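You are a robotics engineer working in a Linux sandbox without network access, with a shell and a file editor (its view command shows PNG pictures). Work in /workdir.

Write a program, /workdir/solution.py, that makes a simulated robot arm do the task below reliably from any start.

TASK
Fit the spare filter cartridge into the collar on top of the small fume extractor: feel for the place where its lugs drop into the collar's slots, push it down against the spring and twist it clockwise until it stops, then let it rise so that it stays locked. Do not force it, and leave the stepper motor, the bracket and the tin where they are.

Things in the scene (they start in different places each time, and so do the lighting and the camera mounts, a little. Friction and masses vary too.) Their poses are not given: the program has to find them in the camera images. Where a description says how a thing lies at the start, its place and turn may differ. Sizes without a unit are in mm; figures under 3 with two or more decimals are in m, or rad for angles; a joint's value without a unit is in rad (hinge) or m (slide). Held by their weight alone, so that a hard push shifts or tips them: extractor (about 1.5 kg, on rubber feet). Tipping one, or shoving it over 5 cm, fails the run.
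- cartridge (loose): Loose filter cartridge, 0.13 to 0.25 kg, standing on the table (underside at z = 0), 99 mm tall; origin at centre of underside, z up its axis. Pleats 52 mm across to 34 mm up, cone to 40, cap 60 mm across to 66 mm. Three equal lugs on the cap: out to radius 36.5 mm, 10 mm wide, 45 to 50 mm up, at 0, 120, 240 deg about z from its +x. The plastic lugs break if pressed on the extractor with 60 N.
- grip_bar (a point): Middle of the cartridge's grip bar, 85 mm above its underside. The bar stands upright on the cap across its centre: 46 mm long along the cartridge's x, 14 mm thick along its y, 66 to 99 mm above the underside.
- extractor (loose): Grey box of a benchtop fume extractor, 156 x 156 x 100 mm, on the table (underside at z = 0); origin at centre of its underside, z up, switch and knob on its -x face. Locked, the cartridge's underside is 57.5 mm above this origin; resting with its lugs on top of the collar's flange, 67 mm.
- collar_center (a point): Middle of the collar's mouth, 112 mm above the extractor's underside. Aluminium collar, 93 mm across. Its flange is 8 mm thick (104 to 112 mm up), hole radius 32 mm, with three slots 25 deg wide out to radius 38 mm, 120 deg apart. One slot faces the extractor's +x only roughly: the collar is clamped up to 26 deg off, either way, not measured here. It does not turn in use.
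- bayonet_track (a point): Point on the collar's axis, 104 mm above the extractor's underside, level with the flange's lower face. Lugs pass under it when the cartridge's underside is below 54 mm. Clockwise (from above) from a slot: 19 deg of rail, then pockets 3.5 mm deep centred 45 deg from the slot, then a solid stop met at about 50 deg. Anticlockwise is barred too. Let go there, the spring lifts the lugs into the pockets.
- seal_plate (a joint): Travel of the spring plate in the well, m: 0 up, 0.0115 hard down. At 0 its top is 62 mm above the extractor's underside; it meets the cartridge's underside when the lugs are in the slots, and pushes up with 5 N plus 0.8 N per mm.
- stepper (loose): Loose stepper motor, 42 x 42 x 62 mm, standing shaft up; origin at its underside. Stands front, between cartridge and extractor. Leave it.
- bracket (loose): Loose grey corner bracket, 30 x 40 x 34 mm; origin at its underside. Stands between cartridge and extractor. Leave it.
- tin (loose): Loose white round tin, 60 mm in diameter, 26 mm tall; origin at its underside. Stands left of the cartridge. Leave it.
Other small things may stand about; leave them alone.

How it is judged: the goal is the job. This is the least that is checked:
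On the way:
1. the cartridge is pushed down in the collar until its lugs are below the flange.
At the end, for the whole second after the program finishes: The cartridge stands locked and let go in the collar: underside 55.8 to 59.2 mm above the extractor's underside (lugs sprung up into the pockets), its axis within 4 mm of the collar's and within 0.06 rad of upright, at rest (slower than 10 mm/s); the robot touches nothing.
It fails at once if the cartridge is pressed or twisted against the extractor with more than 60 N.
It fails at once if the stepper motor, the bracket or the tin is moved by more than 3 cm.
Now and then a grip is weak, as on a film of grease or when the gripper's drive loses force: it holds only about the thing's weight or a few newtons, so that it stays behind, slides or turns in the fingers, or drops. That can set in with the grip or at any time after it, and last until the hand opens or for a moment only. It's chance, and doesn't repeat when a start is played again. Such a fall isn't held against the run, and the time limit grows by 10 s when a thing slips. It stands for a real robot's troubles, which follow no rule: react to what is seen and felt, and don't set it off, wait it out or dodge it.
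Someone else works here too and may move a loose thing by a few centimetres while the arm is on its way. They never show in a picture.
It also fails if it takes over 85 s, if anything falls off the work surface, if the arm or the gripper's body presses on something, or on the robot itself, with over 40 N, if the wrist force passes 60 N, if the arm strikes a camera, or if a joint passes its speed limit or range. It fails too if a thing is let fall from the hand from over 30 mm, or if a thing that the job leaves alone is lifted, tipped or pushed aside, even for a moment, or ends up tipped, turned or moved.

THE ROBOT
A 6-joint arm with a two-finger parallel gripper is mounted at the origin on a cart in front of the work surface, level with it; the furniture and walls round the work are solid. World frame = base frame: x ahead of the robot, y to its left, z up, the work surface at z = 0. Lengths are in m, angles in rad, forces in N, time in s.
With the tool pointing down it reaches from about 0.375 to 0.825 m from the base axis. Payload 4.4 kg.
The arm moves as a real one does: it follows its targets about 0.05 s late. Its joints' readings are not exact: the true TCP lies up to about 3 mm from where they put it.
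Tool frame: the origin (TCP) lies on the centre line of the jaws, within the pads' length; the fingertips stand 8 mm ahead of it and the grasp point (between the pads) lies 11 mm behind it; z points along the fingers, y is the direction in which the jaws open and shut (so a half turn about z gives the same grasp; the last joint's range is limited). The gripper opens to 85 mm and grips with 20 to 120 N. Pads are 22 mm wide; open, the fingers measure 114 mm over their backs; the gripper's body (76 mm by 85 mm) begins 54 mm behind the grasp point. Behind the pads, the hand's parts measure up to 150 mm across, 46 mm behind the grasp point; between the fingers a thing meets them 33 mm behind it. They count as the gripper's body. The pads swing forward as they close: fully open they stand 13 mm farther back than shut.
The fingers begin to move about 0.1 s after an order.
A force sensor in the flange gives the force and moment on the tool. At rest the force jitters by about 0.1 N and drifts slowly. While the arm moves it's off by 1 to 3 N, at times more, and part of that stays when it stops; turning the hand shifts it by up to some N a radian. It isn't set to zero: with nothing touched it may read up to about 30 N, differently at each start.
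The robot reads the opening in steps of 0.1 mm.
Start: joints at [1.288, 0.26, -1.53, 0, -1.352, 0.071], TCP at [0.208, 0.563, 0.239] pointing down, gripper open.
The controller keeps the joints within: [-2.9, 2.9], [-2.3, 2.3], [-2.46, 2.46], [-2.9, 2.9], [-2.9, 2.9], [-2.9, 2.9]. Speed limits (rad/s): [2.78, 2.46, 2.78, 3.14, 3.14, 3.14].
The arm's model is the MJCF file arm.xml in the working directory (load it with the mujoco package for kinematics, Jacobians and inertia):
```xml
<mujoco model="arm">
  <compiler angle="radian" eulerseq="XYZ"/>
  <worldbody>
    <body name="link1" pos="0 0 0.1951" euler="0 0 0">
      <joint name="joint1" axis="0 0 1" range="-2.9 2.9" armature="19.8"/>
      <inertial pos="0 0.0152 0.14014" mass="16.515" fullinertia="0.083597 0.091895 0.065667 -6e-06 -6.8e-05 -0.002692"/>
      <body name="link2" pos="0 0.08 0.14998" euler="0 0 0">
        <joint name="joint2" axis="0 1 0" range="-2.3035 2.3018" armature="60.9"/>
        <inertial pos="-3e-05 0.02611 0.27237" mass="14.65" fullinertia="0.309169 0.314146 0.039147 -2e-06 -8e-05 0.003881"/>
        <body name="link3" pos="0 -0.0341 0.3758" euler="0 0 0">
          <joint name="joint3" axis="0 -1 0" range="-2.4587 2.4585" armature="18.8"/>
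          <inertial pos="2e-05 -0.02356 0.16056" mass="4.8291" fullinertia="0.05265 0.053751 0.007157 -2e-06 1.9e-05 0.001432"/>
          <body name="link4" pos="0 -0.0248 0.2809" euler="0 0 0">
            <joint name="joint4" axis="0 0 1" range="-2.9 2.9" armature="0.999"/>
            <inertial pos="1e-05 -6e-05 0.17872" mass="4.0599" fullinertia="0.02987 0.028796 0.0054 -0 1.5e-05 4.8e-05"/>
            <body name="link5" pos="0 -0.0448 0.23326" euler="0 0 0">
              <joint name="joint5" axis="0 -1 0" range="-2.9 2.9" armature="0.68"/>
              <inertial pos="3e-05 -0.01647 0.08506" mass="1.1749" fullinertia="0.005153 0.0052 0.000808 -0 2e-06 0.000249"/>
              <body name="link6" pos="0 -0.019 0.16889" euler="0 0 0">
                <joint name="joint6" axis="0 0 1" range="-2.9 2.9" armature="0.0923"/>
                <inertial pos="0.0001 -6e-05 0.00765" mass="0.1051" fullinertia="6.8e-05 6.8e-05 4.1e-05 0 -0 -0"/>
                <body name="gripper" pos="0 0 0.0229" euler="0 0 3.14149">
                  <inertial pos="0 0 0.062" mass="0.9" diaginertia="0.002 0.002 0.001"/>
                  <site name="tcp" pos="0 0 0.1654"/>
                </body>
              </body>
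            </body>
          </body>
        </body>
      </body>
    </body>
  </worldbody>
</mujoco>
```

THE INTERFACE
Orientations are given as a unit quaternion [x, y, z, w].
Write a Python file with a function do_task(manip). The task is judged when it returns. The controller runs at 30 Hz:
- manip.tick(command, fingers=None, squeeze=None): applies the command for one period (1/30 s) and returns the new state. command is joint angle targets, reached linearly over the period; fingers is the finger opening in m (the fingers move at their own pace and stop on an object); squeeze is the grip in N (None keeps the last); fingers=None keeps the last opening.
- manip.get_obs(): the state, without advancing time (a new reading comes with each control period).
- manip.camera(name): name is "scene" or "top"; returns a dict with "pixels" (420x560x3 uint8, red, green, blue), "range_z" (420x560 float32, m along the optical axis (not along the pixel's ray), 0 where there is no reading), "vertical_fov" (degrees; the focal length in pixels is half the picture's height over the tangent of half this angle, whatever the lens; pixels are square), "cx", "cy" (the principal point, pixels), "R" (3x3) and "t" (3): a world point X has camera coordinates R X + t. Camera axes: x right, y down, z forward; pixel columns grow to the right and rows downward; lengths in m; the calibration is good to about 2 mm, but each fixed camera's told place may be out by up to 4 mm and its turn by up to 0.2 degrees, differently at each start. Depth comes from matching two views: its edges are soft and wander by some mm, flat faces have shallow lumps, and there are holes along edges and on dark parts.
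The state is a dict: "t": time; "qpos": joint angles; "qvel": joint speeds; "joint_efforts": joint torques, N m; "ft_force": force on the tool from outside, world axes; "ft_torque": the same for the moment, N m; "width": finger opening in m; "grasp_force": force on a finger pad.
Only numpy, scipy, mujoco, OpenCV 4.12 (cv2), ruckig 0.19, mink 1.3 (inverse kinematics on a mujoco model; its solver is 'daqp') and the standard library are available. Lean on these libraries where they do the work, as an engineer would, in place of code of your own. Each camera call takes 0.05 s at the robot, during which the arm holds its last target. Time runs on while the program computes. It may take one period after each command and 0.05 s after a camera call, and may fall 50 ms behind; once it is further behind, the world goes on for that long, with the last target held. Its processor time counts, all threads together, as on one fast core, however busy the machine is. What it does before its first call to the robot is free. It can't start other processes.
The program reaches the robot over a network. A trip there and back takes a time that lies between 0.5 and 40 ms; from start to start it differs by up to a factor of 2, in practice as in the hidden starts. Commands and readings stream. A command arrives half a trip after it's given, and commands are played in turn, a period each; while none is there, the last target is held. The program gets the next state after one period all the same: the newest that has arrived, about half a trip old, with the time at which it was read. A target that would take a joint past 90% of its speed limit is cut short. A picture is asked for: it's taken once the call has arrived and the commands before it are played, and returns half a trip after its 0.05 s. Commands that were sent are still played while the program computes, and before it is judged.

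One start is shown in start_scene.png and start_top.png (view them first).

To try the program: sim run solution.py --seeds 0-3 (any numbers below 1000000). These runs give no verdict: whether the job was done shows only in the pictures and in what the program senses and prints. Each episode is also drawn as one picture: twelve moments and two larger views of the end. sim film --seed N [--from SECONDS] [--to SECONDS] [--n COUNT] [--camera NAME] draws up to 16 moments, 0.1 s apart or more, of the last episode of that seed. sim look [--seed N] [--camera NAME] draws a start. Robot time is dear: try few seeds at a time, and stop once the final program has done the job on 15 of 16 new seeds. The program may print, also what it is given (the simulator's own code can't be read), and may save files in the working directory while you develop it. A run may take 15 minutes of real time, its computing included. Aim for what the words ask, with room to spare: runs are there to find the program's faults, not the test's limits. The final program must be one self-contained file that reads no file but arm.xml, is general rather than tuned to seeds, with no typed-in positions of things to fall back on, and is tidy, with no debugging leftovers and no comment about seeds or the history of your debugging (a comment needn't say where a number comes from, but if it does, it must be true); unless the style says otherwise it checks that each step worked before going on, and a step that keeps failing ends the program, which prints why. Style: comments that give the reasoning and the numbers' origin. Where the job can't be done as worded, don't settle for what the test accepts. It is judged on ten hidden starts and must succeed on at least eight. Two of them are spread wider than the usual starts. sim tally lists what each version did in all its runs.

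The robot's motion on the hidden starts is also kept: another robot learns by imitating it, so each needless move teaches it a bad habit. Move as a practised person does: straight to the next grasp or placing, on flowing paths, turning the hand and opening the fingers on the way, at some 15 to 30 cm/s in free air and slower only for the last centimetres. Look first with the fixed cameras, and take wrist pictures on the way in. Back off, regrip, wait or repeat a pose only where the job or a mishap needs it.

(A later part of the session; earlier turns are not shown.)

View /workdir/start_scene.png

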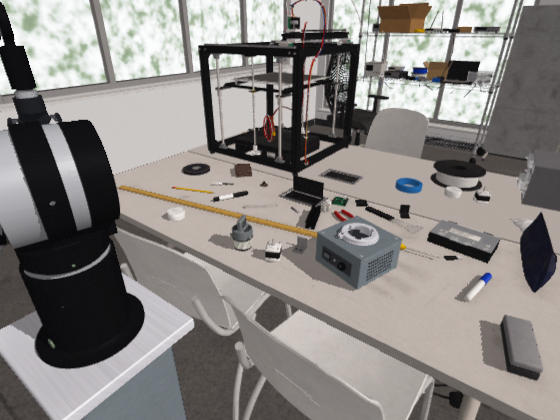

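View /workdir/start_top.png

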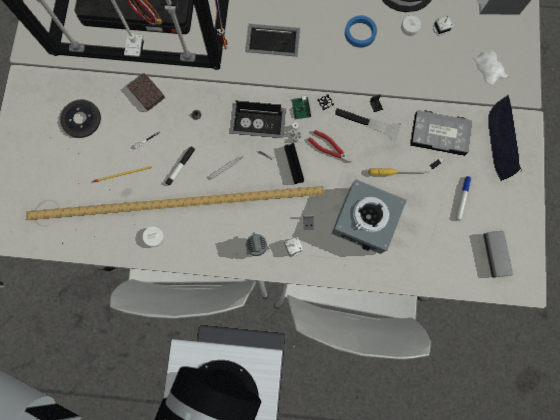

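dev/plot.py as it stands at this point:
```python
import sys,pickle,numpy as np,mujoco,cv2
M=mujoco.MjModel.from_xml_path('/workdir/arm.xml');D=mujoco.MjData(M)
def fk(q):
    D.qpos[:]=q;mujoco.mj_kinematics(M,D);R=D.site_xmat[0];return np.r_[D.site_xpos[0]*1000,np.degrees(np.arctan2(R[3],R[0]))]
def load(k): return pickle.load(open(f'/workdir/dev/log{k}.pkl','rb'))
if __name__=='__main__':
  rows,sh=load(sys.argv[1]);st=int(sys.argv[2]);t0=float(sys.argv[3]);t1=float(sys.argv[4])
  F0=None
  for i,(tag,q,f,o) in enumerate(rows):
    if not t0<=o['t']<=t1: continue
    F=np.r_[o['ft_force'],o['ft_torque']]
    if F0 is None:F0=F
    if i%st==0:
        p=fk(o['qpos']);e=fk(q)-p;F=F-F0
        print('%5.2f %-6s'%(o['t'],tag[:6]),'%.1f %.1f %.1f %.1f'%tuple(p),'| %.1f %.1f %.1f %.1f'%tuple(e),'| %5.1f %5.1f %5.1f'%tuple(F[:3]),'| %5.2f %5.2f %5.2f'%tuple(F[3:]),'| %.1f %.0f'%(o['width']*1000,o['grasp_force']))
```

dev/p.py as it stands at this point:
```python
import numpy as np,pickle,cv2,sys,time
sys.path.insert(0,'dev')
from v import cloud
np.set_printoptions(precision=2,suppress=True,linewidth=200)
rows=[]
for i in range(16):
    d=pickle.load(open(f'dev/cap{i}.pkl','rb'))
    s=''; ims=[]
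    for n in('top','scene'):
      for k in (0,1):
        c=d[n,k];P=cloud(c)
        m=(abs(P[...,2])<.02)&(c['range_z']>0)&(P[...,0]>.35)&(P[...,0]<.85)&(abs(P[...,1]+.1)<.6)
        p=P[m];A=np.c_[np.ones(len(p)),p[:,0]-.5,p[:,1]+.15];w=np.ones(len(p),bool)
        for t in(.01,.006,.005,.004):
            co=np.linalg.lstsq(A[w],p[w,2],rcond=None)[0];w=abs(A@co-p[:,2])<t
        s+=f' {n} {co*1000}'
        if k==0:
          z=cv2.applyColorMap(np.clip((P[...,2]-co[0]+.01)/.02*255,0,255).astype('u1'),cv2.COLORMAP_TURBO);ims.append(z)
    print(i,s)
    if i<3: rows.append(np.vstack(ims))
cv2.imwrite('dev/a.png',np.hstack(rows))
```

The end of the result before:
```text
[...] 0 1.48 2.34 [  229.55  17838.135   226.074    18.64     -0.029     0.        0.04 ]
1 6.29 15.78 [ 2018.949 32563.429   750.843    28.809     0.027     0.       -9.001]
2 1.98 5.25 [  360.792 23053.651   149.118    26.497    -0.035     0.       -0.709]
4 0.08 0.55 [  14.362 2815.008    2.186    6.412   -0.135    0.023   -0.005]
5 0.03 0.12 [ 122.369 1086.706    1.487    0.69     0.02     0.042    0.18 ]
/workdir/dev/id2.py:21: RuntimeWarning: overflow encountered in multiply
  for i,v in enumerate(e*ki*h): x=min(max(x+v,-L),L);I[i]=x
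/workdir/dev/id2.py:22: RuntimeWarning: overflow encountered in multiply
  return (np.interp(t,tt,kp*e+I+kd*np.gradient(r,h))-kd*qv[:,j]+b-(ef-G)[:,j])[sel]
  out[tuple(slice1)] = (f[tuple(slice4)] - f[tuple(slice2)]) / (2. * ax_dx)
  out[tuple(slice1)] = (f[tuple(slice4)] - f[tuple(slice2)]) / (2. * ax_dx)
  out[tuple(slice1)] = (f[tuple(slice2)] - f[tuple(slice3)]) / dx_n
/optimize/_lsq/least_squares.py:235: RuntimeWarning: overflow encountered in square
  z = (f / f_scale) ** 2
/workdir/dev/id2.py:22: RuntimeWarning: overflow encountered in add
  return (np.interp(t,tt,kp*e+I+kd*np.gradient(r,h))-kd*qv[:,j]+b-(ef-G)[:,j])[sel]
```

```bash
cd /workdir; cat > dev/e1.py <<'E'
import numpy as np
def do_task(m):
    np.set_printoptions(precision=2,suppress=True,linewidth=200)
    o=m.get_obs();q0=o['qpos'].copy()
    for i in range(6):o=m.tick(q0)
    e0=o['joint_efforts'];d=np.array([1,1,1,.5,.5,.3])*1e-3
    for i in range(24):
        o=m.tick(q0+d*(i<12));print((o['joint_efforts']-e0)/d,(o['qpos']-q0)*1000)
E
sim run dev/e1.py --seeds 2
```

```text
seed 2: ran (2.32 s)
  peaks (forces smoothed over 0.04 s; joint_speed as a share of its limit): {'wrist_N': 0.04, 'joint_speed': 0.0}
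  printed:
    [ -2.26 -59.33  28.1   -7.9  -14.47  -9.96] [-0.   -0.   -0.01  0.    0.   -0.  ]
    [ 9304.02 12117.1   5724.3    989.47   878.54   186.05] [-0.01 -0.   -0.01 -0.01 -0.   -0.  ]
    [ 9162.84 12086.75  6431.14  1520.35  1384.37   340.26] [-0.01  0.   -0.    0.    0.01 -0.01]
    [ 8155.34 10883.56  6355.07  1746.93  1587.66   456.65] [-0.01 -0.    0.    0.    0.01 -0.01]
    [ 8179.93 11001.03  6686.13  1963.88  1827.84   545.11] [-0.01 -0.01  0.   -0.    0.   -0.01]
    [ 8694.61 11718.6   7226.82  2188.73  2010.59   592.65] [-0.    0.   -0.01  0.01  0.02 -0.01]
    [ 9382.32 12654.04  7844.42  2372.28  2194.54   598.12] [-0.01 -0.01 -0.    0.    0.01 -0.  ]
    [10127.64 13678.64  8467.63  2569.78  2386.89   611.86] [-0.01 -0.   -0.   -0.01  0.01 -0.01]
    [10916.42 14734.68  9123.01  2778.07  2548.32   718.18] [-0.01  0.   -0.01 -0.    0.01 -0.01]
    [11688.71 15791.95  9769.02  2988.97  2762.25   775.37] [-0.01 -0.   -0.    0.    0.   -0.02]
    [12476.27 16865.89 10427.33  3192.9   2924.28   841.43] [ 0. -0. -0. -0.  0. -0.]
    [13266.91 17934.07 11087.45  3374.09  3105.08   881.77] [-0.01 -0.   -0.01 -0.01 -0.   -0.01]
    [14051.18 18997.64 11735.68  3567.4   3297.45   943.23] [-0.01 -0.   -0.   -0.    0.01 -0.01]
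    [5536.23 7862.83 6710.93 2743.14 2563.17  862.4 ] [-0.   -0.01 -0.01 -0.01  0.01 -0.01]
    [6482.11 8947.55 6664.75 2437.97 2252.15  706.06] [-0.   -0.    0.    0.    0.01 -0.  ]
    [ 8285.8  11215.2   7406.15  2415.52  2203.12   649.54] [-0.01 -0.   -0.   -0.    0.   -0.01]
    [ 9042.53 12177.76  7721.27  2391.03  2201.98   652.12] [-0.01 -0.01 -0.01  0.    0.   -0.  ]
    [ 9317.62 12538.76  7847.47  2406.81  2192.46   671.06] [-0.01 -0.   -0.01 -0.    0.   -0.01]
    [ 9430.7  12657.1   7890.73  2402.14  2193.09   659.23] [-0.01 -0.01 -0.01 -0.    0.01 -0.  ]
    [ 9471.45 12720.49  7905.5   2406.65  2177.61   649.47] [-0.01 -0.   -0.   -0.01  0.   -0.02]
    [ 9491.64 12743.61  7918.58  2389.91  2193.37   657.69] [-0.01 -0.   -0.   -0.01  0.01 -0.01]
    [ 9507.32 12748.03  7931.4   2393.77  2169.66   638.91] [-0.01 -0.01  0.   -0.   -0.    0.  ]
    [ 9502.87 12747.55  7924.55  2392.36  2211.28   662.37] [-0.01 -0.01 -0.   -0.    0.01 -0.01]
    [ 9514.59 12755.35  7932.38  2380.96  2194.29   640.18] [-0.   -0.01 -0.01  0.01  0.   -0.01]
seed 2 drawn, picture: /workdir/pics/film_19_2.png
1 run
```

```bash
cd /workdir; cat > dev/id3.py <<'E'
import sys;sys.path.insert(0,'dev')
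from plot import *
from scipy.signal import lfilter
from scipy.interpolate import CubicHermiteSpline
np.set_printoptions(precision=1,suppress=True,linewidth=250)
rows,sh=load('105043')
t=np.array([r[3]['t'] for r in rows]);qc=np.array([r[1] for r in rows]);q=np.array([r[3]['qpos'] for r in rows]);qv=np.array([r[3]['qvel'] for r in rows]);ef=np.array([r[3]['joint_efforts'] for r in rows])
G=[]
for a,b in zip(q,qv):
    D.qpos[:]=a;D.qvel[:]=0;mujoco.mj_forward(M,D);G.append(D.qfrc_bias.copy())
G=np.array(G);h=.001;tt=np.arange(t[0],t[-1],h)
# joint 5 is light: its lag gives the reference delay
for d,T in((.04,.035),(.035,.04),(.05,.025)):
  for j,kp,kd in((1,8000,550),(2,5000,230),(4,1400,25)):
    r=np.interp(tt-d,t,qc[:,j]);a=np.exp(-h/T);r=lfilter([1-a],[1,-a],r-r[0])+r[0]
    e=np.interp(t,tt,r)-q[:,j];ed=np.interp(t,tt,np.gradient(r,h))-qv[:,j]
    I=(ef-G)[:,j]-kp*e-kd*ed
    s=np.s_[92:215:4];print(j,d,T);print(e[s]*1000);print(I[s]);print((I[92]+4*kp*np.cumsum(e[92:])/30)[:123:4])
E
python dev/id3.py
```

```text
1 0.04 0.035
[-0.   0.3  3.8  5.8  2.2 -3.7 -7.1 -6.3 -4.  -3.9 -2.4 -0.4  0.4  0.4  0.4  0.4 -0.1 -4.  -6.  -2.3  3.2  7.5  9.3  8.2  4.7  4.3  2.9  0.7 -0.4 -0.8 -0.6]
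[ 12.4  13.7  25.1  49.6  71.   72.5  53.1  26.1   3.1 -14.2 -27.1 -32.9 -34.2 -34.2 -34.3 -34.1 -35.4 -49.4 -71.8 -71.  -71.1 -70.3 -70.1 -39.3 -11.9   8.5  23.9  31.2  32.   29.5  27.7]
[ 12.4  12.8  22.4  45.8  62.5  56.   29.7  -0.1 -19.7 -36.4 -49.7 -54.3 -53.3 -51.7 -50.  -48.4 -47.5 -57.5 -81.8 -98.6 -93.6 -67.6 -29.8   8.5  33.2  51.8  67.2  73.5  72.8  70.1  66.9]
2 0.04 0.035
[  1.2   0.1  -3.3 -10.   -5.5   1.    1.4   0.3  -0.2  -0.3  -0.3  -0.3  -0.3  -0.3  -0.3  -0.3  -0.1   2.6  10.4  11.9  10.4   9.2   7.3   4.5   1.3   1.4   1.5   1.5   1.3   1.    0.7]
[ 21.3  25.1  20.3   2.1 -19.6 -27.8 -25.3 -23.3 -22.6 -23.5 -24.  -24.7 -25.7 -26.2 -27.  -27.8 -28.2 -24.4 -10.3 -11.6 -10.4 -10.4 -11.    2.2   9.3  13.5  16.9  20.6  24.4  27.4  29.5]
[ 22.2  22.9  18.6  -2.1 -23.6 -26.3 -21.9 -20.2 -20.4 -21.1 -21.9 -22.6 -23.3 -24.1 -24.8 -25.5 -26.1 -22.7  -3.3  28.6  57.8  83.5 104.9 120.1 126.1 129.7 133.5 137.4 141.1 144.  146.3]
4 0.04 0.035
[ 0.1  0.1 -0.1 -0.8 -1.4 -1.6 -1.6 -1.1 -0.4 -0.2 -0.2 -0.2 -0.2 -0.3 -0.3 -0.3 -0.9 -7.4 -2.6 -2.1 -1.7 -1.5 -1.6 -0.8 -0.6 -0.6 -0.4 -0.2 -0.1 -0.1 -0. ]
[ 6.4  6.6  7.4  8.4  9.1  9.1  8.5  7.5  6.8  6.5  6.4  6.2  6.1  5.9  5.7  5.5  5.   0.9 -4.1 -4.8 -5.2 -4.8 -4.2 -5.  -5.3 -5.7 -6.  -6.2 -6.3 -6.4 -6.5]
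[  6.4   6.5   6.5   6.1   5.3   4.1   2.9   1.9   1.5   1.3   1.1   1.    0.8   0.6   0.4   0.2  -0.1  -3.9  -7.   -8.7 -10.1 -11.2 -12.4 -13.3 -13.7 -14.2 -14.6 -14.8 -14.9 -14.9 -15. ]
1 0.035 0.04
[-0.   0.3  3.9  5.9  2.2 -3.7 -7.2 -6.4 -4.1 -3.9 -2.4 -0.4  0.4  0.4  0.4  0.4 -0.2 -4.1 -6.1 -2.3  3.3  7.6  9.5  8.3  4.8  4.3  2.9  0.7 -0.5 -0.8 -0.5]
[ 12.4  13.5  24.7  49.3  71.   72.7  53.6  26.5   3.  -14.2 -27.1 -32.9 -34.2 -34.2 -34.3 -34.1 -35.  -48.7 -71.3 -71.  -71.4 -70.7 -70.5 -39.6 -12.    8.5  23.9  31.2  32.   29.5  27.6]
[  12.3   12.8   22.6   46.4   63.5   57.    30.4    0.3  -19.7  -36.4  -49.7  -54.3  -53.3  -51.7  -50.1  -48.4  -47.6  -58.1  -83.  -100.3  -95.3  -69.   -30.7    8.    33.1   51.8   67.2   73.5   72.8   70.    66.9]
2 0.035 0.04
[  1.2   0.   -3.4 -10.1  -5.5   1.    1.5   0.3  -0.2  -0.3  -0.3  -0.3  -0.3  -0.3  -0.3  -0.3  -0.1   2.7  10.4  12.   10.5   9.2   7.2   4.3   1.2   1.4   1.5   1.4   1.3   1.    0.7]
[ 21.3  25.2  20.5   2.2 -19.6 -27.9 -25.5 -23.4 -22.6 -23.5 -24.  -24.7 -25.7 -26.2 -27.  -27.8 -28.3 -24.6 -10.6 -11.9 -10.7 -10.3 -10.6   2.6   9.6  13.5  16.9  20.6  24.4  27.4  29.4]
[ 22.2  22.9  18.5  -2.4 -23.9 -26.6 -22.1 -20.3 -20.4 -21.1 -21.9 -22.6 -23.3 -24.1 -24.8 -25.5 -26.  -22.6  -3.   29.1  58.5  84.3 105.6 120.5 126.2 129.7 133.5 137.4 141.1 144.  146.4]
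4 0.035 0.04
[ 0.1  0.1  0.1 -0.7 -1.3 -1.7 -1.7 -1.2 -0.4 -0.2 -0.2 -0.2 -0.2 -0.3 -0.3 -0.3 -1.  -7.6 -2.9 -2.3 -1.7 -1.4 -1.4 -0.6 -0.5 -0.6 -0.3 -0.2 -0.1 -0.1 -0. ]
[ 6.4  6.5  7.2  8.3  9.   9.2  8.7  7.7  6.9  6.5  6.4  6.2  6.1  5.9  5.7  5.5  5.1  1.1 -3.8 -4.7 -5.1 -4.9 -4.4 -5.3 -5.4 -5.7 -6.  -6.2 -6.3 -6.4 -6.5]
[  6.4   6.5   6.6   6.3   5.5   4.4   3.1   2.    1.5   1.3   1.2   1.    0.8   0.6   0.4   0.2  -0.1  -4.1  -7.3  -9.1 -10.6 -11.7 -12.7 -13.5 -13.8 -14.2 -14.6 -14.7 -14.9 -14.9 -14.9]
1 0.05 0.025
[-0.   0.2  3.7  5.7  2.1 -3.7 -7.  -6.1 -4.  -3.9 -2.4 -0.4  0.4  0.4  0.4  0.4 -0.  -3.7 -5.7 -2.2  3.2  7.3  9.2  8.1  4.6  4.3  2.9  0.7 -0.4 -0.8 -0.6]
[ 12.4  14.1  25.8  50.1  71.2  72.2  52.3  25.4   3.2 -14.2 -27.1 -32.9 -34.2 -34.2 -34.3 -34.1 -36.2 -50.7 -72.6 -71.  -70.5 -69.4 -69.3 -38.8 -11.7   8.5  23.9  31.2  32.   29.5  27.9]
[ 12.4  12.8  21.9  44.6  60.9  54.2  28.4  -0.6 -19.7 -36.4 -49.6 -54.2 -53.2 -51.6 -50.  -48.4 -47.3 -56.5 -79.6 -95.8 -90.8 -65.4 -28.4   9.2  33.4  51.9  67.3  73.6  72.9  70.1  66.9]
2 0.05 0.025
[ 1.2  0.1 -3.2 -9.9 -5.5  0.9  1.4  0.2 -0.3 -0.3 -0.3 -0.3 -0.3 -0.3 -0.3 -0.3 -0.1  2.5 10.2 11.8 10.3  9.2  7.4  4.7  1.5  1.5  1.5  1.5  1.3  1.   0.6]
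[ 21.3  24.9  19.9   1.9 -19.5 -27.6 -25.1 -23.  -22.6 -23.5 -24.  -24.7 -25.7 -26.2 -27.  -27.8 -28.  -24.   -9.8 -11.1 -10.1 -10.5 -11.6   1.4   8.9  13.5  16.9  20.6  24.4  27.5  29.6]
[ 22.2  23.   18.9  -1.6 -23.  -25.8 -21.6 -20.  -20.4 -21.1 -21.9 -22.6 -23.3 -24.  -24.8 -25.5 -26.1 -22.9  -3.8  27.6  56.4  82.  103.6 119.4 125.9 129.6 133.5 137.4 141.1 144.1 146.3]
4 0.05 0.025
[ 0.1  0.  -0.3 -1.  -1.5 -1.5 -1.3 -0.8 -0.3 -0.2 -0.2 -0.2 -0.2 -0.3 -0.3 -0.3 -0.8 -7.1 -2.2 -1.9 -1.6 -1.7 -1.9 -1.2 -0.9 -0.6 -0.4 -0.2 -0.1 -0.1 -0. ]
[ 6.4  6.7  7.7  8.7  9.2  9.   8.2  7.2  6.7  6.5  6.4  6.2  6.1  5.9  5.7  5.5  4.8  0.4 -4.5 -5.1 -5.2 -4.6 -3.8 -4.6 -5.  -5.7 -6.  -6.2 -6.3 -6.4 -6.4]
[  6.4   6.4   6.3   5.8   4.8   3.6   2.6   1.8   1.5   1.3   1.1   1.    0.8   0.6   0.4   0.2  -0.1  -3.7  -6.5  -7.9  -9.2 -10.4 -11.8 -13.  -13.7 -14.2 -14.6 -14.8 -14.9 -14.9 -15. ]
```

```bash
cd /workdir; cat > solution.py <<'E'
"""Fit the filter cartridge into the fume extractor's bayonet collar.

The fixed cameras find the cartridge, the collar and its slots. The hand takes the cartridge
by its grip bar and carries it over the collar, where one more picture lines the two up. From
there on it works by feel: down through the slots to the end of the spring's travel, clockwise
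to the stop, up into the pockets.

A pose is an array (x, y, z, yaw). The hand's yaw is that of its x axis, along the grip bar.
"""
import cv2
import mink
import mujoco
import numpy as np
import ruckig
from scipy import ndimage
from scipy.optimize import least_squares
from scipy.spatial.transform import Rotation

MM, DEG, DT = 1e-3, np.pi / 180, 1 / 30
UP = np.array([0., 0., 1., 0.])
TURN = np.array([0., 0., 0., 1.])

# Sizes from the task's description.
BAR_THICKNESS, CAP_TOP, CARTRIDGE_TOP = 14 * MM, 66 * MM, 99 * MM
BOX_HALF, BOX_TOP, COLLAR_TOP = 78 * MM, 100 * MM, 112 * MM
LUG_PITCH, TWIST = 120 * DEG, 50 * DEG
TIP_AHEAD, FLANGE_TO_TCP = 8 * MM, 165.4 * MM
# Heights of the cartridge's underside: cone level with the mouth, cap in the mouth, lugs on
# the flange, on the spring plate, locked, and with the plate hard down.
CONE_IN, CAP_IN, ON_FLANGE, ON_PLATE, LOCKED, HARD_DOWN = np.array([78, 72, 67, 62, 57.5, 50.5]) * MM

# TCP above the held cartridge's underside. The fingertips clear the cap by 4 mm, more than the
# arm's 3 mm error, and a cartridge that slides up in the fingers can go no further than that.
GRIP = CAP_TOP + TIP_AHEAD + 4 * MM
SQUEEZE = 50.
# A cartridge can slide 29 mm down the pads before it drops; even then it must clear the collar.
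HOVER = COLLAR_TOP + 33 * MM


class Failed(Exception):
    """The job cannot go on."""


class Lost(Exception):
    """The cartridge is not in the hand."""


class Stuck(Exception):
    """The cartridge is in the collar but does not follow the hand as it should."""


def wrap(angle, period=2 * np.pi):
    """The angle reduced to within half a period of zero."""
    return (angle + period / 2) % period - period / 2


def rot_z(angle):
    c, s = np.cos(angle), np.sin(angle)
    return np.array([[c, -s, 0], [s, c, 0], [0, 0, 1]])


def polar(radius, angle, z=0.):
    radius, angle, z = np.broadcast_arrays(radius, angle, z)
    return np.stack([radius * np.cos(angle), radius * np.sin(angle), z], -1)


def unit(vector):
    return vector / max(np.linalg.norm(vector), 1e-9)


# ------------------------------------------------------------------------------------ seeing

class Camera:
    """A fixed camera and its latest picture, levelled on the work surface."""

    def __init__(self, manip, name):
        self.manip, self.name = manip, name
        shot = manip.camera(name)
        depth = shot['range_z']
        rows, cols = depth.shape
        self.focal = rows / 2 / np.tan(np.radians(shot['vertical_fov']) / 2)
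        self.centre = np.array([shot['cx'], shot['cy']])
        self.R = np.array(shot['R'])
        self.eye = -self.R.T @ shot['t']
        rays = np.ones((rows, cols, 3), np.float32)
        rays[..., 0] = (np.arange(cols) - shot['cx']) / self.focal
        rays[..., 1] = (np.arange(rows)[:, None] - shot['cy']) / self.focal

        # The table is known to lie at z = 0, so its apparent slope is the error in the camera's
        # told tilt, and its apparent height gives the depth's scale.
        table = (rays[::3, ::3] * depth[::3, ::3, None]).reshape(-1, 3) @ self.R + self.eye
        x, y, z = table.T
        table = table[(abs(z) < .02) & (x > .35) & (x < 1.2) & (abs(y) < .7)]
        terms = np.c_[table[:, :2] - self.eye[:2], np.ones(len(table))]
        flat = np.ones(len(table), bool)
        for tolerance in np.array([10, 6, 5, 4, 4]) * MM:
            plane = np.linalg.lstsq(terms[flat], table[flat, 2], rcond=None)[0]
            flat = abs(terms @ plane - table[:, 2]) < tolerance
        self.R = self.R @ Rotation.from_rotvec([plane[1], -plane[0], 0]).as_matrix()
        self.rays = rays @ (self.R * self.eye[2] / (self.eye[2] - plane[2])).astype(np.float32)
        self._keep(shot)

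    def look(self):
        self._keep(self.manip.camera(self.name))

    def _keep(self, shot):
        depth = np.where(shot['range_z'] > 0, shot['range_z'], np.nan)
        self.cloud = self.rays * depth[..., None] + self.eye.astype(np.float32)
        self.grey = cv2.cvtColor(shot['pixels'], cv2.COLOR_RGB2GRAY).astype(np.float32)

    def sample(self, image, points):
        """The image's values where the given world points appear in it."""
        local = (points - self.eye) @ self.R.T
        pixel = local[..., :2] / local[..., 2:] * self.focal + self.centre
        return ndimage.map_coordinates(image, [pixel[..., 1], pixel[..., 0]], order=1, mode='nearest')

    def points(self, low, high, around=(0., 0.), radius=.87):
        """Points between two heights near a place; by default all that the arm can reach."""
        height = self.cloud[..., 2]
        found = self.cloud[(height > low) & (height < high)].astype(float)
        # Behind x = 0.25 are only the robot and the chairs.
        return found[(np.hypot(*(found[:, :2] - around).T) < radius) & (found[:, 0] > .25)]


def clusters(points, cell=6 * MM, least=15):
    """Groups of points that hang together as seen from above."""
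    if len(points) < least:
        return []
    index = ((points[:, :2] - points[:, :2].min(0)) / cell).astype(int)
    grid = np.zeros(index.max(0) + 1, bool)
    grid[tuple(index.T)] = True
    labels = ndimage.label(grid, np.ones((3, 3)))[0][tuple(index.T)]
    return [points[labels == k] for k in np.flatnonzero(np.bincount(labels) >= least)]


def corner(a, b):
    """Signed distance to the overlap of two shapes whose faces meet at right angles."""
    return np.hypot(np.maximum(a, 0), np.maximum(b, 0)) + np.minimum(np.maximum(a, b), 0)


def cartridge_distance(points):
    """Signed distance to the cartridge in its own frame; the small lugs are left out."""
    x, y, z = points.T
    radius = np.interp(z, [34 * MM, 40 * MM], [26 * MM, 30 * MM])
    body = corner(np.hypot(x, y) - radius, abs(z - CAP_TOP / 2) - CAP_TOP / 2)
    bar = corner(corner(abs(x) - 23 * MM, abs(y) - BAR_THICKNESS / 2),
                 np.maximum(z - CARTRIDGE_TOP, CAP_TOP / 2 - z))
    return np.minimum(body, bar)


def box_distance(points):
    x, y, z = points.T
    return corner(corner(abs(x) - BOX_HALF, abs(y) - BOX_HALF), z - BOX_TOP)


def fit(distance, points, start, free):
    """Move the free ones of (x, y, z, yaw, lean about own y) until a shape meets the points.

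    Returns all five, and the mean distance that is left. The loss is robust beyond 2 mm
    because soft depth edges scatter points off every surface.
    """
    pose, free = np.r_[start, 0.][:5], list(free)

    def gaps(values):
        pose[free] = values
        c, s = np.cos(pose[4]), np.sin(pose[4])
        return distance((points - pose[:3]) @ (rot_z(pose[3]) @ [[c, 0, s], [0, 1, 0], [-s, 0, c]]))

    result = least_squares(gaps, pose[free], loss='soft_l1', f_scale=2 * MM, xtol=1e-5, ftol=1e-4,
                           x_scale=np.array([1, 1, 1, 30, 30])[free], max_nfev=25)
    pose[free] = result.x
    return pose, np.mean(abs(result.fun))


def find_standing(camera, base=0., **region):
    """Pose of the cartridge standing at a given height (yaw to within a half turn), or None."""
    best, least = None, 4.5 * MM
    for bar in clusters(camera.points(base + 78 * MM, base + 108 * MM, **region)):
        if np.ptp(bar[:, :2], axis=0).max() > .09:
            continue
        middle = np.median(bar[:, :2], axis=0)
        floor = COLLAR_TOP + 5 * MM if 0 < base < BOX_TOP else base + 12 * MM
        body = camera.points(floor, base + 108 * MM, middle, 44 * MM)
        if len(body) < 120:
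            continue
        along = np.linalg.eigh(np.cov(bar[:, :2].T))[1][:, 1]
        pose, gap = fit(cartridge_distance, body, [*middle, base, np.arctan2(along[1], along[0])], (0, 1, 3))
        if gap < least:
            best, least = pose[:4], gap
    return best


def lug_yaw(top, pose):
    """Which end of the bar has a lug under it: the lugs raise the depth just outside the cap."""
    angles = pose[3] + (60 * np.arange(6)[:, None, None] + np.array([[-6], [0], [6]])) * DEG
    spots = pose[:3] + polar(np.array([33, 35, 37]) * MM, angles, 50 * MM)
    height = np.nan_to_num(top.cloud[..., 2] - pose[2], nan=30 * MM)
    raised = np.clip(top.sample(height, spots), 0, 50 * MM).mean((1, 2))
    return pose[3] if raised[::2].sum() > raised[1::2].sum() else pose[3] + np.pi


def find_box(camera, **region):
    """Pose of the extractor's box (yaw to within a quarter turn), or None."""
    for lid in clusters(camera.points(BOX_TOP - 12 * MM, COLLAR_TOP + 6 * MM, **region), least=600):
        # Stray depth points would inflate the outline, so only well filled cells count.
        cells, counts = np.unique(np.floor(lid[:, :2] / (8 * MM)) @ [1, 1j], return_counts=True)
        cells = (cells[counts >= 3] + .5 + .5j) * 8 * MM
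        if len(cells) < 100:
            continue
        middle, sides, angle = cv2.minAreaRect(np.c_[cells.real, cells.imag].astype(np.float32))
        if max(abs(np.array(sides) - 2 * BOX_HALF)) > 35 * MM:
            continue
        walls = camera.points(20 * MM, BOX_TOP - 10 * MM, middle, .125)
        start = np.array([*middle, 0, angle * DEG])
        walls = walls[abs(box_distance((walls - start[:3]) @ rot_z(start[3]))) < 15 * MM]
        if camera.name == 'top' or len(walls) < 100:      # too little of the walls shows
            return start
        return fit(box_distance, walls[::2], start, (0, 1, 3))[0][:4]
    return None


def mouth_outline(margin):
    """Points round the collar's mouth and slots, `margin` out from the edge on the metal."""
    angles = np.arange(0, 360, 4) * DEG
    from_slot = abs(wrap(angles, LUG_PITCH))
    radii = np.array([34, 35, 36]) * MM
    sides = [polar(radii, slot * LUG_PITCH + side * (12.5 * DEG + margin / radii))
             for slot in range(3) for side in (-1, 1)]
    return np.vstack([polar(32 * MM + margin, angles[from_slot > 17 * DEG]),
                      polar(38 * MM + margin, angles[from_slot < 9 * DEG]), *sides])


def find_collar(camera, near):
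    """Pose of the collar (yaw of a slot) from the bright flange's edge round the dark well."""
    def brightness(poses, outline):
        spots = (poses[:, :2] @ [1, 1j])[:, None] + np.exp(1j * poses[:, 3:]) * (outline[:, :2] @ [1, 1j])
        return camera.sample(camera.grey, np.stack(np.broadcast_arrays(spots.real, spots.imag, COLLAR_TOP), -1))

    best = np.array([*near[:2], COLLAR_TOP, 0.])
    for step, count, turn, turns in ((3 * MM, 3, 10 * DEG, 6), (MM, 2, 3 * DEG, 2), (.4 * MM, 2, DEG, 2)):
        shifts = np.arange(-count, count + 1) * step
        grid = np.meshgrid(shifts, shifts, 0., np.arange(-turns, turns + 1) * turn)
        poses = best + np.stack(grid, -1).reshape(-1, 4)
        metal = brightness(poses, mouth_outline(1.8 * MM))      # about two thirds of a pixel
        well = brightness(poses, mouth_outline(-1.8 * MM))
        # Saturating the contrast makes the well's lit wall count as much as its black floor.
        scores = np.tanh((metal - well) / (.3 * np.median(metal, axis=1, keepdims=True) + 1)).mean(1)
        best = poses[scores.argmax()]
    return best, scores.max()


def find_held(scene, hand):
    """Pose and lean of the cartridge that hangs in the hand, or None."""
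    points = scene.points(COLLAR_TOP + 8 * MM, hand[2], hand[:2], 52 * MM)
    x, y, z = ((points - hand[:3]) @ rot_z(hand[3])).T
    points = points[(abs(x) > 16 * MM) | (abs(y) > 28 * MM) | (z < -TIP_AHEAD - 2 * MM)]    # not the fingers
    if len(points) < 120:
        return None
    pose, gap = fit(cartridge_distance, points, hand - GRIP * UP, (0, 1, 2))
    leaning, less = fit(cartridge_distance, points, pose, (0, 1, 2, 4))
    print('held', (pose[:3] - hand[:3]) / MM, gap / MM, (leaning[:3] - hand[:3]) / MM, leaning[4] / DEG, less / MM)
    return leaning if abs(leaning[4]) > 4 * DEG else pose


# ------------------------------------------------------------------------------------ moving

class Arm:
    """Steers the hand, pointing down, through poses, and reads the wrist."""

    # The joint servos as measured on the arm, by small steps and by slow moves: proportional
    # gain (N m/rad), derivative and integral times (s), and dry friction (N m, rounded down).
    GAIN = np.array([6000., 8000., 5000., 1500., 1400., 400.])
    DERIVATIVE_TIME = np.array([.065, .07, .045, .02, .02, .005])
    INTEGRAL_TIME = .25
    FRICTION = np.array([17., 32., 24., 0., 5.5, .6])
    # Along a path a radian of turn counts as this many metres.
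    METRIC = np.array([1., 1., 1., .2])

    def __init__(self, model, manip):
        self.manip, self.model, self.data = manip, model, mujoco.MjData(model)
        self.ik = mink.Configuration(model)
        self.task = mink.FrameTask('tcp', 'site', position_cost=1., orientation_cost=1.)
        self.limits = [mink.ConfigurationLimit(model)]
        self.fingers = None
        self.zero = np.zeros(6)
        self.joint_speed, self.friction, self.integral, self.lead, self.idle = np.zeros((5, 6))
        self.goal = np.zeros(4)
        self._read(manip.get_obs())
        self.ik.update(self.obs['qpos'])
        self.goal, self.velocity = self.pose.copy(), np.zeros(4)

    def _read(self, obs):
        self.obs = obs
        self.data.qpos[:] = obs['qpos']
        mujoco.mj_forward(self.model, self.data)
        axes = self.data.site('tcp').xmat
        yaw = self.goal[3] + wrap(np.arctan2(axes[3], axes[0]) - self.goal[3])
        self.pose = np.r_[self.data.site('tcp').xpos, yaw]
        self.force, self.moment = np.split(np.r_[obs['ft_force'], obs['ft_torque']] - self.zero, 2)

    def tare(self):
        self._read(self.manip.get_obs())
        self.zero = np.r_[self.obs['ft_force'], self.obs['ft_torque']]
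        self.force, self.moment = np.zeros((2, 3))

    def _servo_lead(self, speed):
        """Offset of the targets that makes the servos supply the coming friction and inertia.

        Without it a joint that reverses stands still until its servo has wound up, which bends
        a straight descent by several mm and turns a slow touch into a lurch.
        """
        moving = abs(speed) > 5e-4
        self.idle = np.where(moving, 0, self.idle + DT)
        self.friction = np.where(moving, self.FRICTION * np.sign(speed), self.friction)
        # A resting joint's effort shows how far its servo is wound up already.
        wound = np.clip(self.obs['joint_efforts'] - self.data.qfrc_bias, -self.FRICTION, self.FRICTION)
        resting = (self.idle > .3) | (self.obs['t'] < .3)
        self.integral[resting] = wound[resting]
        self.friction[resting & ~moving] = wound[resting & ~moving]
        inertia = np.zeros(6)
        mujoco.mj_mulM(self.model, self.data, inertia, (speed - self.joint_speed) / DT)
        self.joint_speed = speed
        wanted = (self.friction + inertia - self.integral) / self.GAIN
        self.lead += (wanted - self.lead) * DT / (DT + self.DERIVATIVE_TIME)
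        self.integral += self.GAIN * self.lead * DT / self.INTEGRAL_TIME
        return self.lead

    def step(self, goal):
        """Command a pose for one period."""
        self.velocity, self.goal = (goal - self.goal) / DT, np.array(goal)
        turn = mink.SO3.from_matrix(rot_z(goal[3]) @ np.diag([1., -1., -1.]))
        self.task.set_target(mink.SE3.from_rotation_and_translation(turn, self.goal[:3]))
        before = self.ik.q.copy()
        for _ in range(2):
            self.ik.integrate_inplace(mink.solve_ik(self.ik, [self.task], 1., 'daqp', 1e-8, limits=self.limits), 1.)
        if np.linalg.norm(self.task.compute_error(self.ik)) > .01:
            raise Failed('the hand cannot reach where it has to go')
        targets = self.ik.q + self._servo_lead((self.ik.q - before) / DT)
        self._read(self.manip.tick(targets, fingers=self.fingers, squeeze=SQUEEZE))

    def hold(self, seconds):
        for _ in range(round(seconds / DT)):
            self.step(self.goal)

    def creep(self, velocity):
        """One period at a velocity, eased into at 0.2 m/s^2 and 3 rad/s^2."""
        most = np.array([.2, .2, .2, 3.]) * DT
        self.step(self.goal + (self.velocity + np.clip(velocity - self.velocity, -most, most)) * DT)

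    def path(self, *poses, speed=.28, accel=.6, end_speed=0., rounding=.1):
        """Go through the poses in one flow, with rounded corners; yields after each period."""
        knots = [self.goal, *poses]
        line = [knots[0]]
        u = np.linspace(0, 1, 80)[:, None]
        for k in range(1, len(knots) - 1):
            ends = []
            for other in (k - 1, k + 1):
                leg = knots[other] - knots[k]
                share = .8 if other in (0, len(knots) - 1) else .5
                ends.append(knots[k] + leg * min(share, rounding / (np.linalg.norm(leg * self.METRIC) + 1e-9)))
            line.extend((1 - u) ** 2 * ends[0] + 2 * u * (1 - u) * knots[k] + u ** 2 * ends[1])
        line = np.array([*line, knots[-1]])
        arc = np.r_[0, np.cumsum(np.linalg.norm(np.diff(line, axis=0) * self.METRIC, axis=1))]

        plan, timing = ruckig.InputParameter(1), ruckig.Trajectory(1)
        plan.target_position, plan.target_velocity = [arc[-1]], [end_speed]
        plan.max_velocity, plan.max_acceleration, plan.max_jerk = [speed], [accel], [5 * accel]
        ruckig.Ruckig(1).calculate(plan, timing)
        count = max(round(timing.duration / DT), 1)
        for k in range(1, count + 1):
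            gone = timing.at_time(timing.duration * k / count)[0][0]
            self.step(np.array([np.interp(gone, arc, column) for column in line.T]))
            yield timing.duration * (1 - k / count)

    def move(self, *poses, **options):
        for _ in self.path(*poses, **options):
            pass

    def brake(self):
        """Come to rest from any speed within 0.2 s."""
        velocity = self.velocity.copy()
        for share in np.linspace(1, 0, 7)[1:]:
            self.step(self.goal + velocity * share * DT)

    def halt(self):
        """Stop at a contact: the targets run ahead of the arm, so they go back to where it is."""
        self.step(np.r_[self.goal[:2], self.pose[2], self.goal[3]])
        self.step(self.goal)

    def wrist_angle(self, pose):
        """Roughly the last joint's angle at a pose: the base turns the hand too."""
        def needed(p):
            return np.arctan2(p[1], p[0]) - p[3]
        return self.ik.q[5] + needed(pose) - needed(self.goal)

    def open(self, width):
        self.fingers = width
        for _ in range(30):
            self.hold(DT)
            if self.obs['width'] > width - 8 * MM:
                return
        raise Failed('the fingers do not open')

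    def close(self):
        """Close the fingers; tells whether they lie flat on the grip bar."""
        self.fingers, firm = 0., 0
        for _ in range(36):
            self.hold(DT)
            flat = abs(self.obs['width'] - BAR_THICKNESS) < 2 * MM
            firm = firm + 1 if flat and self.obs['grasp_force'] > 10 else 0
            if firm == 3:
                break
        return flat


# ----------------------------------------------------------------------------------- the job

class Job:
    def __init__(self, manip):
        model = mujoco.MjModel.from_xml_path('arm.xml')
        self.arm = Arm(model, manip)
        self.top, self.scene = Camera(manip, 'top'), Camera(manip, 'scene')
        self.lug = 0.       # yaw of a lug from the hand's x axis: nought or a half turn

    def say(self, text):
        print(f"{self.arm.obs['t']:5.1f} s  {text}")

    def survey(self):
        """Find the collar and the cartridge in both cameras' pictures."""
        box = find_box(self.top)
        if box is None:
            raise Failed('the extractor is not to be seen')
        collar, clarity = find_collar(self.top, box)
        self.seen_box = find_box(self.scene, around=box[:2], radius=.16)
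        if clarity < .4 or self.seen_box is None:
            raise Failed('the collar is not to be seen')
        self.seen_collar = find_collar(self.scene, collar)[0]
        # Each camera's place is a few mm out; half way between the two is the best guess.
        self.scene_error = np.r_[(self.seen_collar - collar)[:2] / 2, 0, 0]
        self.seen_collar[3] = collar[3]
        self.cartridge = find_standing(self.top)
        if self.cartridge is None:
            raise Failed('no standing cartridge is to be seen')
        self.cartridge[3] = lug_yaw(self.top, self.cartridge)
        self.cartridge += self.scene_error
        print('survey', self.cartridge, self.seen_collar, self.scene_error / MM, (self.seen_box - self.seen_collar)[:2] / MM)

    def slot_yaw(self, hand_yaw):
        """The hand's yaw nearest to a given one that puts the lugs over the slots."""
        options = hand_yaw + wrap(self.seen_collar[3] - self.lug - hand_yaw, LUG_PITCH) + LUG_PITCH * np.arange(-1, 2)
        # Leave the last joint (range 2.9) room for the twist and for a search before it.
        options = [yaw for yaw in options if -2.3 < self.arm.wrist_angle(np.r_[self.seen_collar[:3], yaw]) < 1.4]
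        return min(options, key=lambda yaw: abs(yaw - hand_yaw))

    def grip_pose(self):
        """Of the two ways round to take the bar, the one that turns the wrist less."""
        pose = self.cartridge + GRIP * UP
        pose[3] += np.pi * round(self.arm.wrist_angle(pose) / np.pi)
        self.lug = wrap(self.cartridge[3] - pose[3])
        return pose

    def pick(self):
        """Take the cartridge by its bar, after a last look from just above it."""
        arm, above = self.arm, 50 * MM * UP
        arm.fingers = 60 * MM
        grip = self.grip_pose()
        if np.linalg.norm((grip - arm.goal)[:2]) > .08:
            arm.move(grip + above + 60 * MM * UP, grip + above)
        else:
            arm.move(grip + above)
        self.scene.look()
        seen = find_standing(self.scene, self.cartridge[2], around=self.cartridge[:2], radius=.11)
        if seen is None:
            raise Lost('it is no longer where it stood')
        shift = seen - self.scene_error - self.cartridge
        shift[3] = wrap(shift[3], np.pi)
        print('shift', shift / [MM, MM, MM, DEG])
        if np.linalg.norm(shift[:2]) > 8 * MM or abs(shift[3]) > 20 * DEG:
            self.say('the cartridge has been moved')
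            self.cartridge += shift
            grip += shift
            way = [grip + above - 8 * MM * UP, grip]
        else:
            way = [grip]
        arm.tare()
        for _ in arm.path(*way, speed=.12, accel=.4, rounding=15 * MM):
            if arm.force[2] > 10:
                arm.halt()
                raise Lost('the fingers met something on the way down')
        if not arm.close():
            raise Lost('the fingers did not close on the bar')

    def check_held(self):
        if self.arm.obs['width'] < BAR_THICKNESS - 5 * MM:
            self.arm.brake()
            raise Lost('it slipped out of the fingers')

    def carry(self):
        """Lift straight up, clear of the things that stand about, and arc over to the collar."""
        arm = self.arm
        hover = np.r_[(self.seen_collar - self.scene_error)[:2], HOVER + GRIP, self.slot_yaw(arm.goal[3])]
        lifted = np.r_[arm.goal[:2], hover[2] + 10 * MM, arm.goal[3]]
        for _ in arm.path(lifted, hover):
            self.check_held()
        arm.hold(2 * DT)

    def line_up(self):
        """The hand's pose for going in, from one picture that shows both cartridge and box.

        The errors of the camera's place, the arm's readings and the grip all drop out of the
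        difference between the two.
        """
        arm = self.arm
        self.scene.look()
        arm.tare()
        box = find_box(self.scene, around=self.seen_box[:2], radius=.2)
        if box is None:
            raise Failed('the extractor is no longer to be seen')
        shift = box - self.seen_box
        shift[3] = wrap(shift[3], np.pi / 2)
        print('box', shift / [MM, MM, MM, DEG])
        if np.linalg.norm(shift[:2]) > 3 * MM or abs(shift[3]) > 3 * DEG:
            self.say('the extractor has been moved')
            self.seen_box, self.seen_collar = box, self.seen_collar + shift
        held = find_held(self.scene, arm.pose)
        if held is None:
            raise Lost('it is not to be seen in the hand')
        sag = arm.pose[2] - held[2] - GRIP
        self.grip = GRIP + (sag if sag > 5 * MM else 0)
        self.crooked = sag > 5 * MM or held[4] != 0
        return np.r_[(arm.pose + self.seen_collar - held[:4])[:2], arm.goal[2], self.slot_yaw(arm.goal[3])]

    def height(self):
        """The commanded height of the cartridge's underside."""
        return self.arm.goal[2] - self.grip

    def give_way(self, push, slack=1.5):
        """Sideways velocity that yields to a push of more than the sensor's drift."""
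        size = np.linalg.norm(push[:2])
        return np.r_[unit(push[:2]) * np.clip(size - slack, 0, 6) * 1.2 * MM, 0, 0]

    def enter(self, aim):
        """Lower the cartridge until its cap is in the mouth, letting the cone guide the hand."""
        arm = self.arm
        mouth = np.r_[aim[:2], COLLAR_TOP + 5 * MM + self.grip, aim[3]]
        for _ in arm.path(mouth + 10 * MM * UP, mouth, speed=.1, accel=.3, end_speed=20 * MM, rounding=15 * MM):
            self.check_held()
        while self.height() > ON_FLANGE + 3 * MM:
            self.check_held()
            speed = np.interp(self.height(), np.array([70, 80, 90, 102, 108]) * MM, np.array([9, 14, 45, 45, 20]) * MM)
            if arm.force[2] > 5 and self.height() > CONE_IN + 10 * MM:
                arm.halt()
                raise Failed('rim')
            speed *= np.clip((9 - arm.force[2]) / 6, -.3, 1)
            arm.creep(self.give_way(arm.force) - speed * UP)
            if arm.obs['t'] > 30:
                raise Failed('slow')
        guided = (arm.goal - mouth)[:2]
        print('guided', guided / MM)
        # The cone leaves the cap against the wall, 2 mm from the middle of the mouth.
        return unit(guided) * 1.5 * MM if np.linalg.norm(guided) > .2 * MM else np.zeros(2)

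    def find_slots(self, shift):
        """Press lightly and, while the lugs ride on the flange, turn to and fro until they drop."""
        arm = self.arm
        yaw, turns = arm.goal[3], [6 * DEG, -7 * DEG, 15 * DEG, -15 * DEG]
        riding = False
        while self.height() > ON_PLATE - 2 * MM:
            self.check_held()
            press = arm.force[2]
            velocity = self.give_way(arm.force, 2.5)
            part = unit(shift) * min(np.linalg.norm(shift), 4 * MM * DT)
            shift = shift - part
            velocity[:2] += part / DT
            if not riding and press > 3.5 and arm.pose[2] - self.grip > ON_PLATE + 2.5 * MM:
                self.say('lugs on the flange')
                riding = True
                arm.halt()
            elif riding and press < 1.5:
                riding = False
            if riding:
                if (turns[0] + yaw - arm.goal[3]) * turns[0] < 0:
                    turns.pop(0)
                    if not turns:
                        raise Failed('no slots')
                velocity[3] = np.sign(turns[0]) * 10 * DEG
                velocity[2] = np.clip(press - 7, -2, 8) * .25 * MM
            else:
                velocity[2] = -7 * MM
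            arm.creep(velocity)

    def push(self):
        """Down to the end of the spring's travel, which is felt, and back off it."""
        arm = self.arm
        while arm.force[2] < 19:        # the spring alone gives 14.2 N at the most
            if self.height() < HARD_DOWN - 10 * MM:
                raise Stuck('the end of the travel is not felt')
            speed = np.interp(self.height(), [HARD_DOWN + 2 * MM, HARD_DOWN + 5 * MM], [5 * MM, 14 * MM])
            arm.creep(self.give_way(arm.force, 2.5) - speed * UP)
        self.bottom = arm.pose[2]
        arm.halt()
        print('bottom', (self.bottom - self.grip) / MM)
        # The lugs pass under the flange in the lowest 3.5 mm: go to the middle of that.
        arm.move(np.r_[arm.goal[:2], self.bottom + 1.7 * MM, arm.goal[3]], accel=.1)

    def twist(self):
        """Turn clockwise until the stop is felt."""
        arm = self.arm
        start = arm.goal[3]
        while arm.moment[2] < .5:
            turned = start - arm.goal[3]
            if turned > TWIST + 15 * DEG:
                raise Stuck('no stop')
            rate = np.interp(turned, np.array([0, 10, 34, 44]) * DEG, np.array([20, 40, 40, 8]) * DEG)
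            push = np.array([-arm.moment[1], arm.moment[0]]) / (FLANGE_TO_TCP + self.grip - 50 * MM)
            arm.creep(self.give_way(push, 2.5) - rate * TURN)
        stop = arm.pose[3]
        print('stop', (start - stop) / DEG)
        arm.step(arm.goal)
        arm.move(np.r_[arm.goal[:3], stop + 4 * DEG], accel=.3)

    def rise(self):
        arm = self.arm
        press = arm.force[2]
        for _ in arm.path(np.r_[arm.goal[:2], self.bottom + 5.7 * MM, arm.goal[3]], speed=8 * MM):
            if arm.force[2] < press - 11:
                arm.halt()
                raise Stuck('not in the pockets')
        arm.hold(.1)

    def leave(self):
        arm = self.arm
        arm.open(40 * MM)
        arm.move(arm.goal + 65 * MM * UP, speed=.2)
        self.scene.look()
        seen = find_standing(self.scene, LOCKED, around=self.seen_collar[:2], radius=.05)
        points = self.scene.points(COLLAR_TOP + 5 * MM, .175, seen[:2], 36 * MM)
        print('final', (seen - self.seen_collar)[:2] / MM, wrap(seen[3] - arm.goal[3], np.pi) / DEG, fit(cartridge_distance, points, seen, (0, 1, 2, 3))[0][2] / MM)

    def run(self):
        self.survey()
        self.pick()
        self.carry()
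        aim = self.line_up()
        self.find_slots(self.enter(aim))
        self.push()
        self.twist()
        print('end-aim', (self.arm.pose - aim)[:2] / MM)
        self.rise()
        self.leave()


def do_task(manip):
    try:
        Job(manip).run()
    except (Failed, Lost, Stuck) as reason:
        print('Stopped:', reason)
E
cat > dev/wrap.py <<'E'

# ---- development wrapper
import pickle,sys
np.set_printoptions(precision=3,suppress=True,linewidth=200)
class Log:
    def __init__(s,m): s.m=m;s.rows=[];s.shots=[];s.hook=None
    def where(s):
        f=sys._getframe(2);tag='';goal=None
        while f:
            o=f.f_locals.get('self')
            if isinstance(o,Arm) and goal is None: goal=getattr(o,'goal',None)
            if isinstance(o,Job) and not tag: tag=f.f_code.co_name
            f=f.f_back
        return tag,goal
    def get_obs(s): return s.m.get_obs()
    def camera(s,n):
        c=s.m.camera(n);s.shots.append((n,s.where()[0],s.m.get_obs(),c));return c
    def tick(s,q,fingers=None,squeeze=None):
        tag,g=s.where()
        if s.hook: fingers,squeeze=s.hook(tag,g,fingers,squeeze,s.m.get_obs())
        o=s.m.tick(q,fingers=fingers,squeeze=squeeze);s.rows.append((tag,np.array(q),g.copy(),o));return o
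    def save(s):
        k='%d'%(abs(s.shots[0][3]['t'][0])*1e6);pickle.dump((s.rows,s.shots),open(f'/workdir/dev/log{k}.pkl','wb'))
        g=[(r[3]['t'],r[3]['grasp_force']) for r in s.rows if r[0] not in('pick','leave','run')]
        w=[t for t,f in g if f<SQUEEZE*.85]
        print('log',k,'low grip %.1f-%.1f n=%d'%(w[0],w[-1],len(w)) if w else '')
_do=do_task
def do_task(m):
    L=Log(m);L.hook=globals().get('HOOK')
    try:_do(L)
    finally:L.save()
E
cat > dev/go.sh <<'E'
#!/bin/bash
cd /workdir; cat solution.py dev/wrap.py $2 > dev/t.py; sim run dev/t.py --seeds $1 | grep -v -E 'printed:|drawn' | sed 's/(forces smoothed.*limit)//'
E
chmod +x dev/go.sh
python - <<'E'
s=open('/workdir/dev/plot.py').read()
s=s.replace("e=fk(q)-p;","e=f*[1000,1000,1000,57.296]-p;e[3]=(e[3]+180)%360-180;")
open('/workdir/dev/plot.py','w').write(s)
E
cat > dev/off.py <<'E'
import sys,pickle,time;sys.path.insert(0,'.')
from solution import *
np.set_printoptions(precision=3,suppress=True,linewidth=200)
class M:
    def __init__(s,d):s.d=d
    def get_obs(s):return s.d['obs']
    def camera(s,n):return s.d[n,0]
for i in range(16):
    d=pickle.load(open(f'dev/cap{i}.pkl','rb'));t=time.time();j=Job(M(d));j.survey();t1=time.time()
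    s=find_standing(j.scene,around=j.cartridge[:2],radius=.11)-j.scene_error-j.cartridge;s[3]=wrap(s[3],np.pi)
    print('   ',s/[MM,MM,MM,DEG],round(t1-t,3),round(time.time()-t1,3))
E
OMP_NUM_THREADS=1 python dev/off.py
```

```text
survey [ 0.496  0.165  0.    -3.125] [ 0.503 -0.516  0.112 -0.052] [-0.2 -1.5  0.   0. ] [-3.167 -0.995]
    [-6.056  0.622  0.    13.286] 0.107 0.011
survey [ 0.487  0.023  0.    -2.809] [ 0.53  -0.339  0.112 -0.192] [-4.   0.7  0.   0. ] [-0.633 -0.745]
    [-2.118 -4.56   0.     4.968] 0.106 0.011
survey [0.483 0.035 0.    4.174] [ 0.504 -0.472  0.112  0.14 ] [ 0.  -1.8  0.   0. ] [-0.684 -1.589]
    [-3.874 -3.318  0.     0.337] 0.096 0.011
survey [0.462 0.095 0.    3.9  ] [ 0.525 -0.457  0.112 -0.297] [-2.2  1.3  0.   0. ] [-1.685  0.133]
    [-0.66  -5.401  0.     4.102] 0.097 0.011
survey [0.465 0.197 0.    0.038] [ 0.49  -0.396  0.112 -0.209] [3.  1.2 0.  0. ] [-3.121 -1.815]
    [-5.738 -0.423  0.    -2.562] 0.096 0.011
survey [ 0.499 -0.031  0.     2.593] [ 0.435 -0.431  0.112  0.349] [1.2 0.7 0.  0. ] [-2.81  -0.947]
    [ -3.231   1.242   0.    -10.957] 0.093 0.011
survey [ 0.426 -0.068  0.     0.255] [ 0.502 -0.303  0.112 -0.559] [1.  1.2 0.  0. ] [-2.57  -0.625]
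    [-4.847 -2.693  0.    -4.259] 0.095 0.013
survey [0.498 0.041 0.    1.605] [ 0.528 -0.371  0.112 -0.367] [ 0.5 -0.2  0.   0. ] [-2.635 -0.432]
    [-2.725 -0.74   0.    -0.445] 0.093 0.011
survey [0.43  0.033 0.    4.47 ] [ 0.471 -0.401  0.112  0.384] [-3.7 -0.8  0.   0. ] [-2.452  0.569]
    [-6.007 -2.788  0.    -5.467] 0.093 0.01
survey [0.465 0.032 0.    0.637] [ 0.465 -0.494  0.112 -0.227] [0.8 2.  0.  0. ] [-2.978 -0.853]
    [-5.389  0.802  0.     5.07 ] 0.097 0.013
survey [ 0.442 -0.007  0.     6.191] [ 0.488 -0.335  0.112  0.541] [-0.5  1.5  0.   0. ] [-2.588  0.022]
    [-2.983 -1.167  0.    -0.09 ] 0.1 0.01
survey [ 0.447  0.026  0.    -3.019] [ 0.47  -0.359  0.112 -0.646] [0.2 0.  0.  0. ] [-3.128 -0.401]
    [-1.11  -0.445  0.     1.077] 0.096 0.011
survey [0.401 0.159 0.    1.616] [ 0.469 -0.491  0.112  0.384] [-1.8 -1.8  0.   0. ] [-1.684 -1.054]
    [ 0.648 -1.392  0.    -2.873] 0.098 0.01
survey [ 0.515 -0.053  0.    -3.012] [ 0.448 -0.445  0.112 -0.367] [ 0.5 -0.5  0.   0. ] [-1.806  0.213]
    [-4.026 -2.266  0.    -1.288] 0.073 0.008
survey [ 0.422 -0.013  0.     0.843] [ 0.439 -0.314  0.112 -0.559] [0.2 0.3 0.  0. ] [-2.512 -0.662]
    [-1.254 -2.991  0.    11.48 ] 0.067 0.008
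survey [ 0.488 -0.029  0.     4.411] [ 0.494 -0.461  0.112 -0.244] [-3.3 -3.2  0.   0. ] [-1.377  0.15 ]
    [-2.203 -4.033  0.     1.587] 0.062 0.009
```

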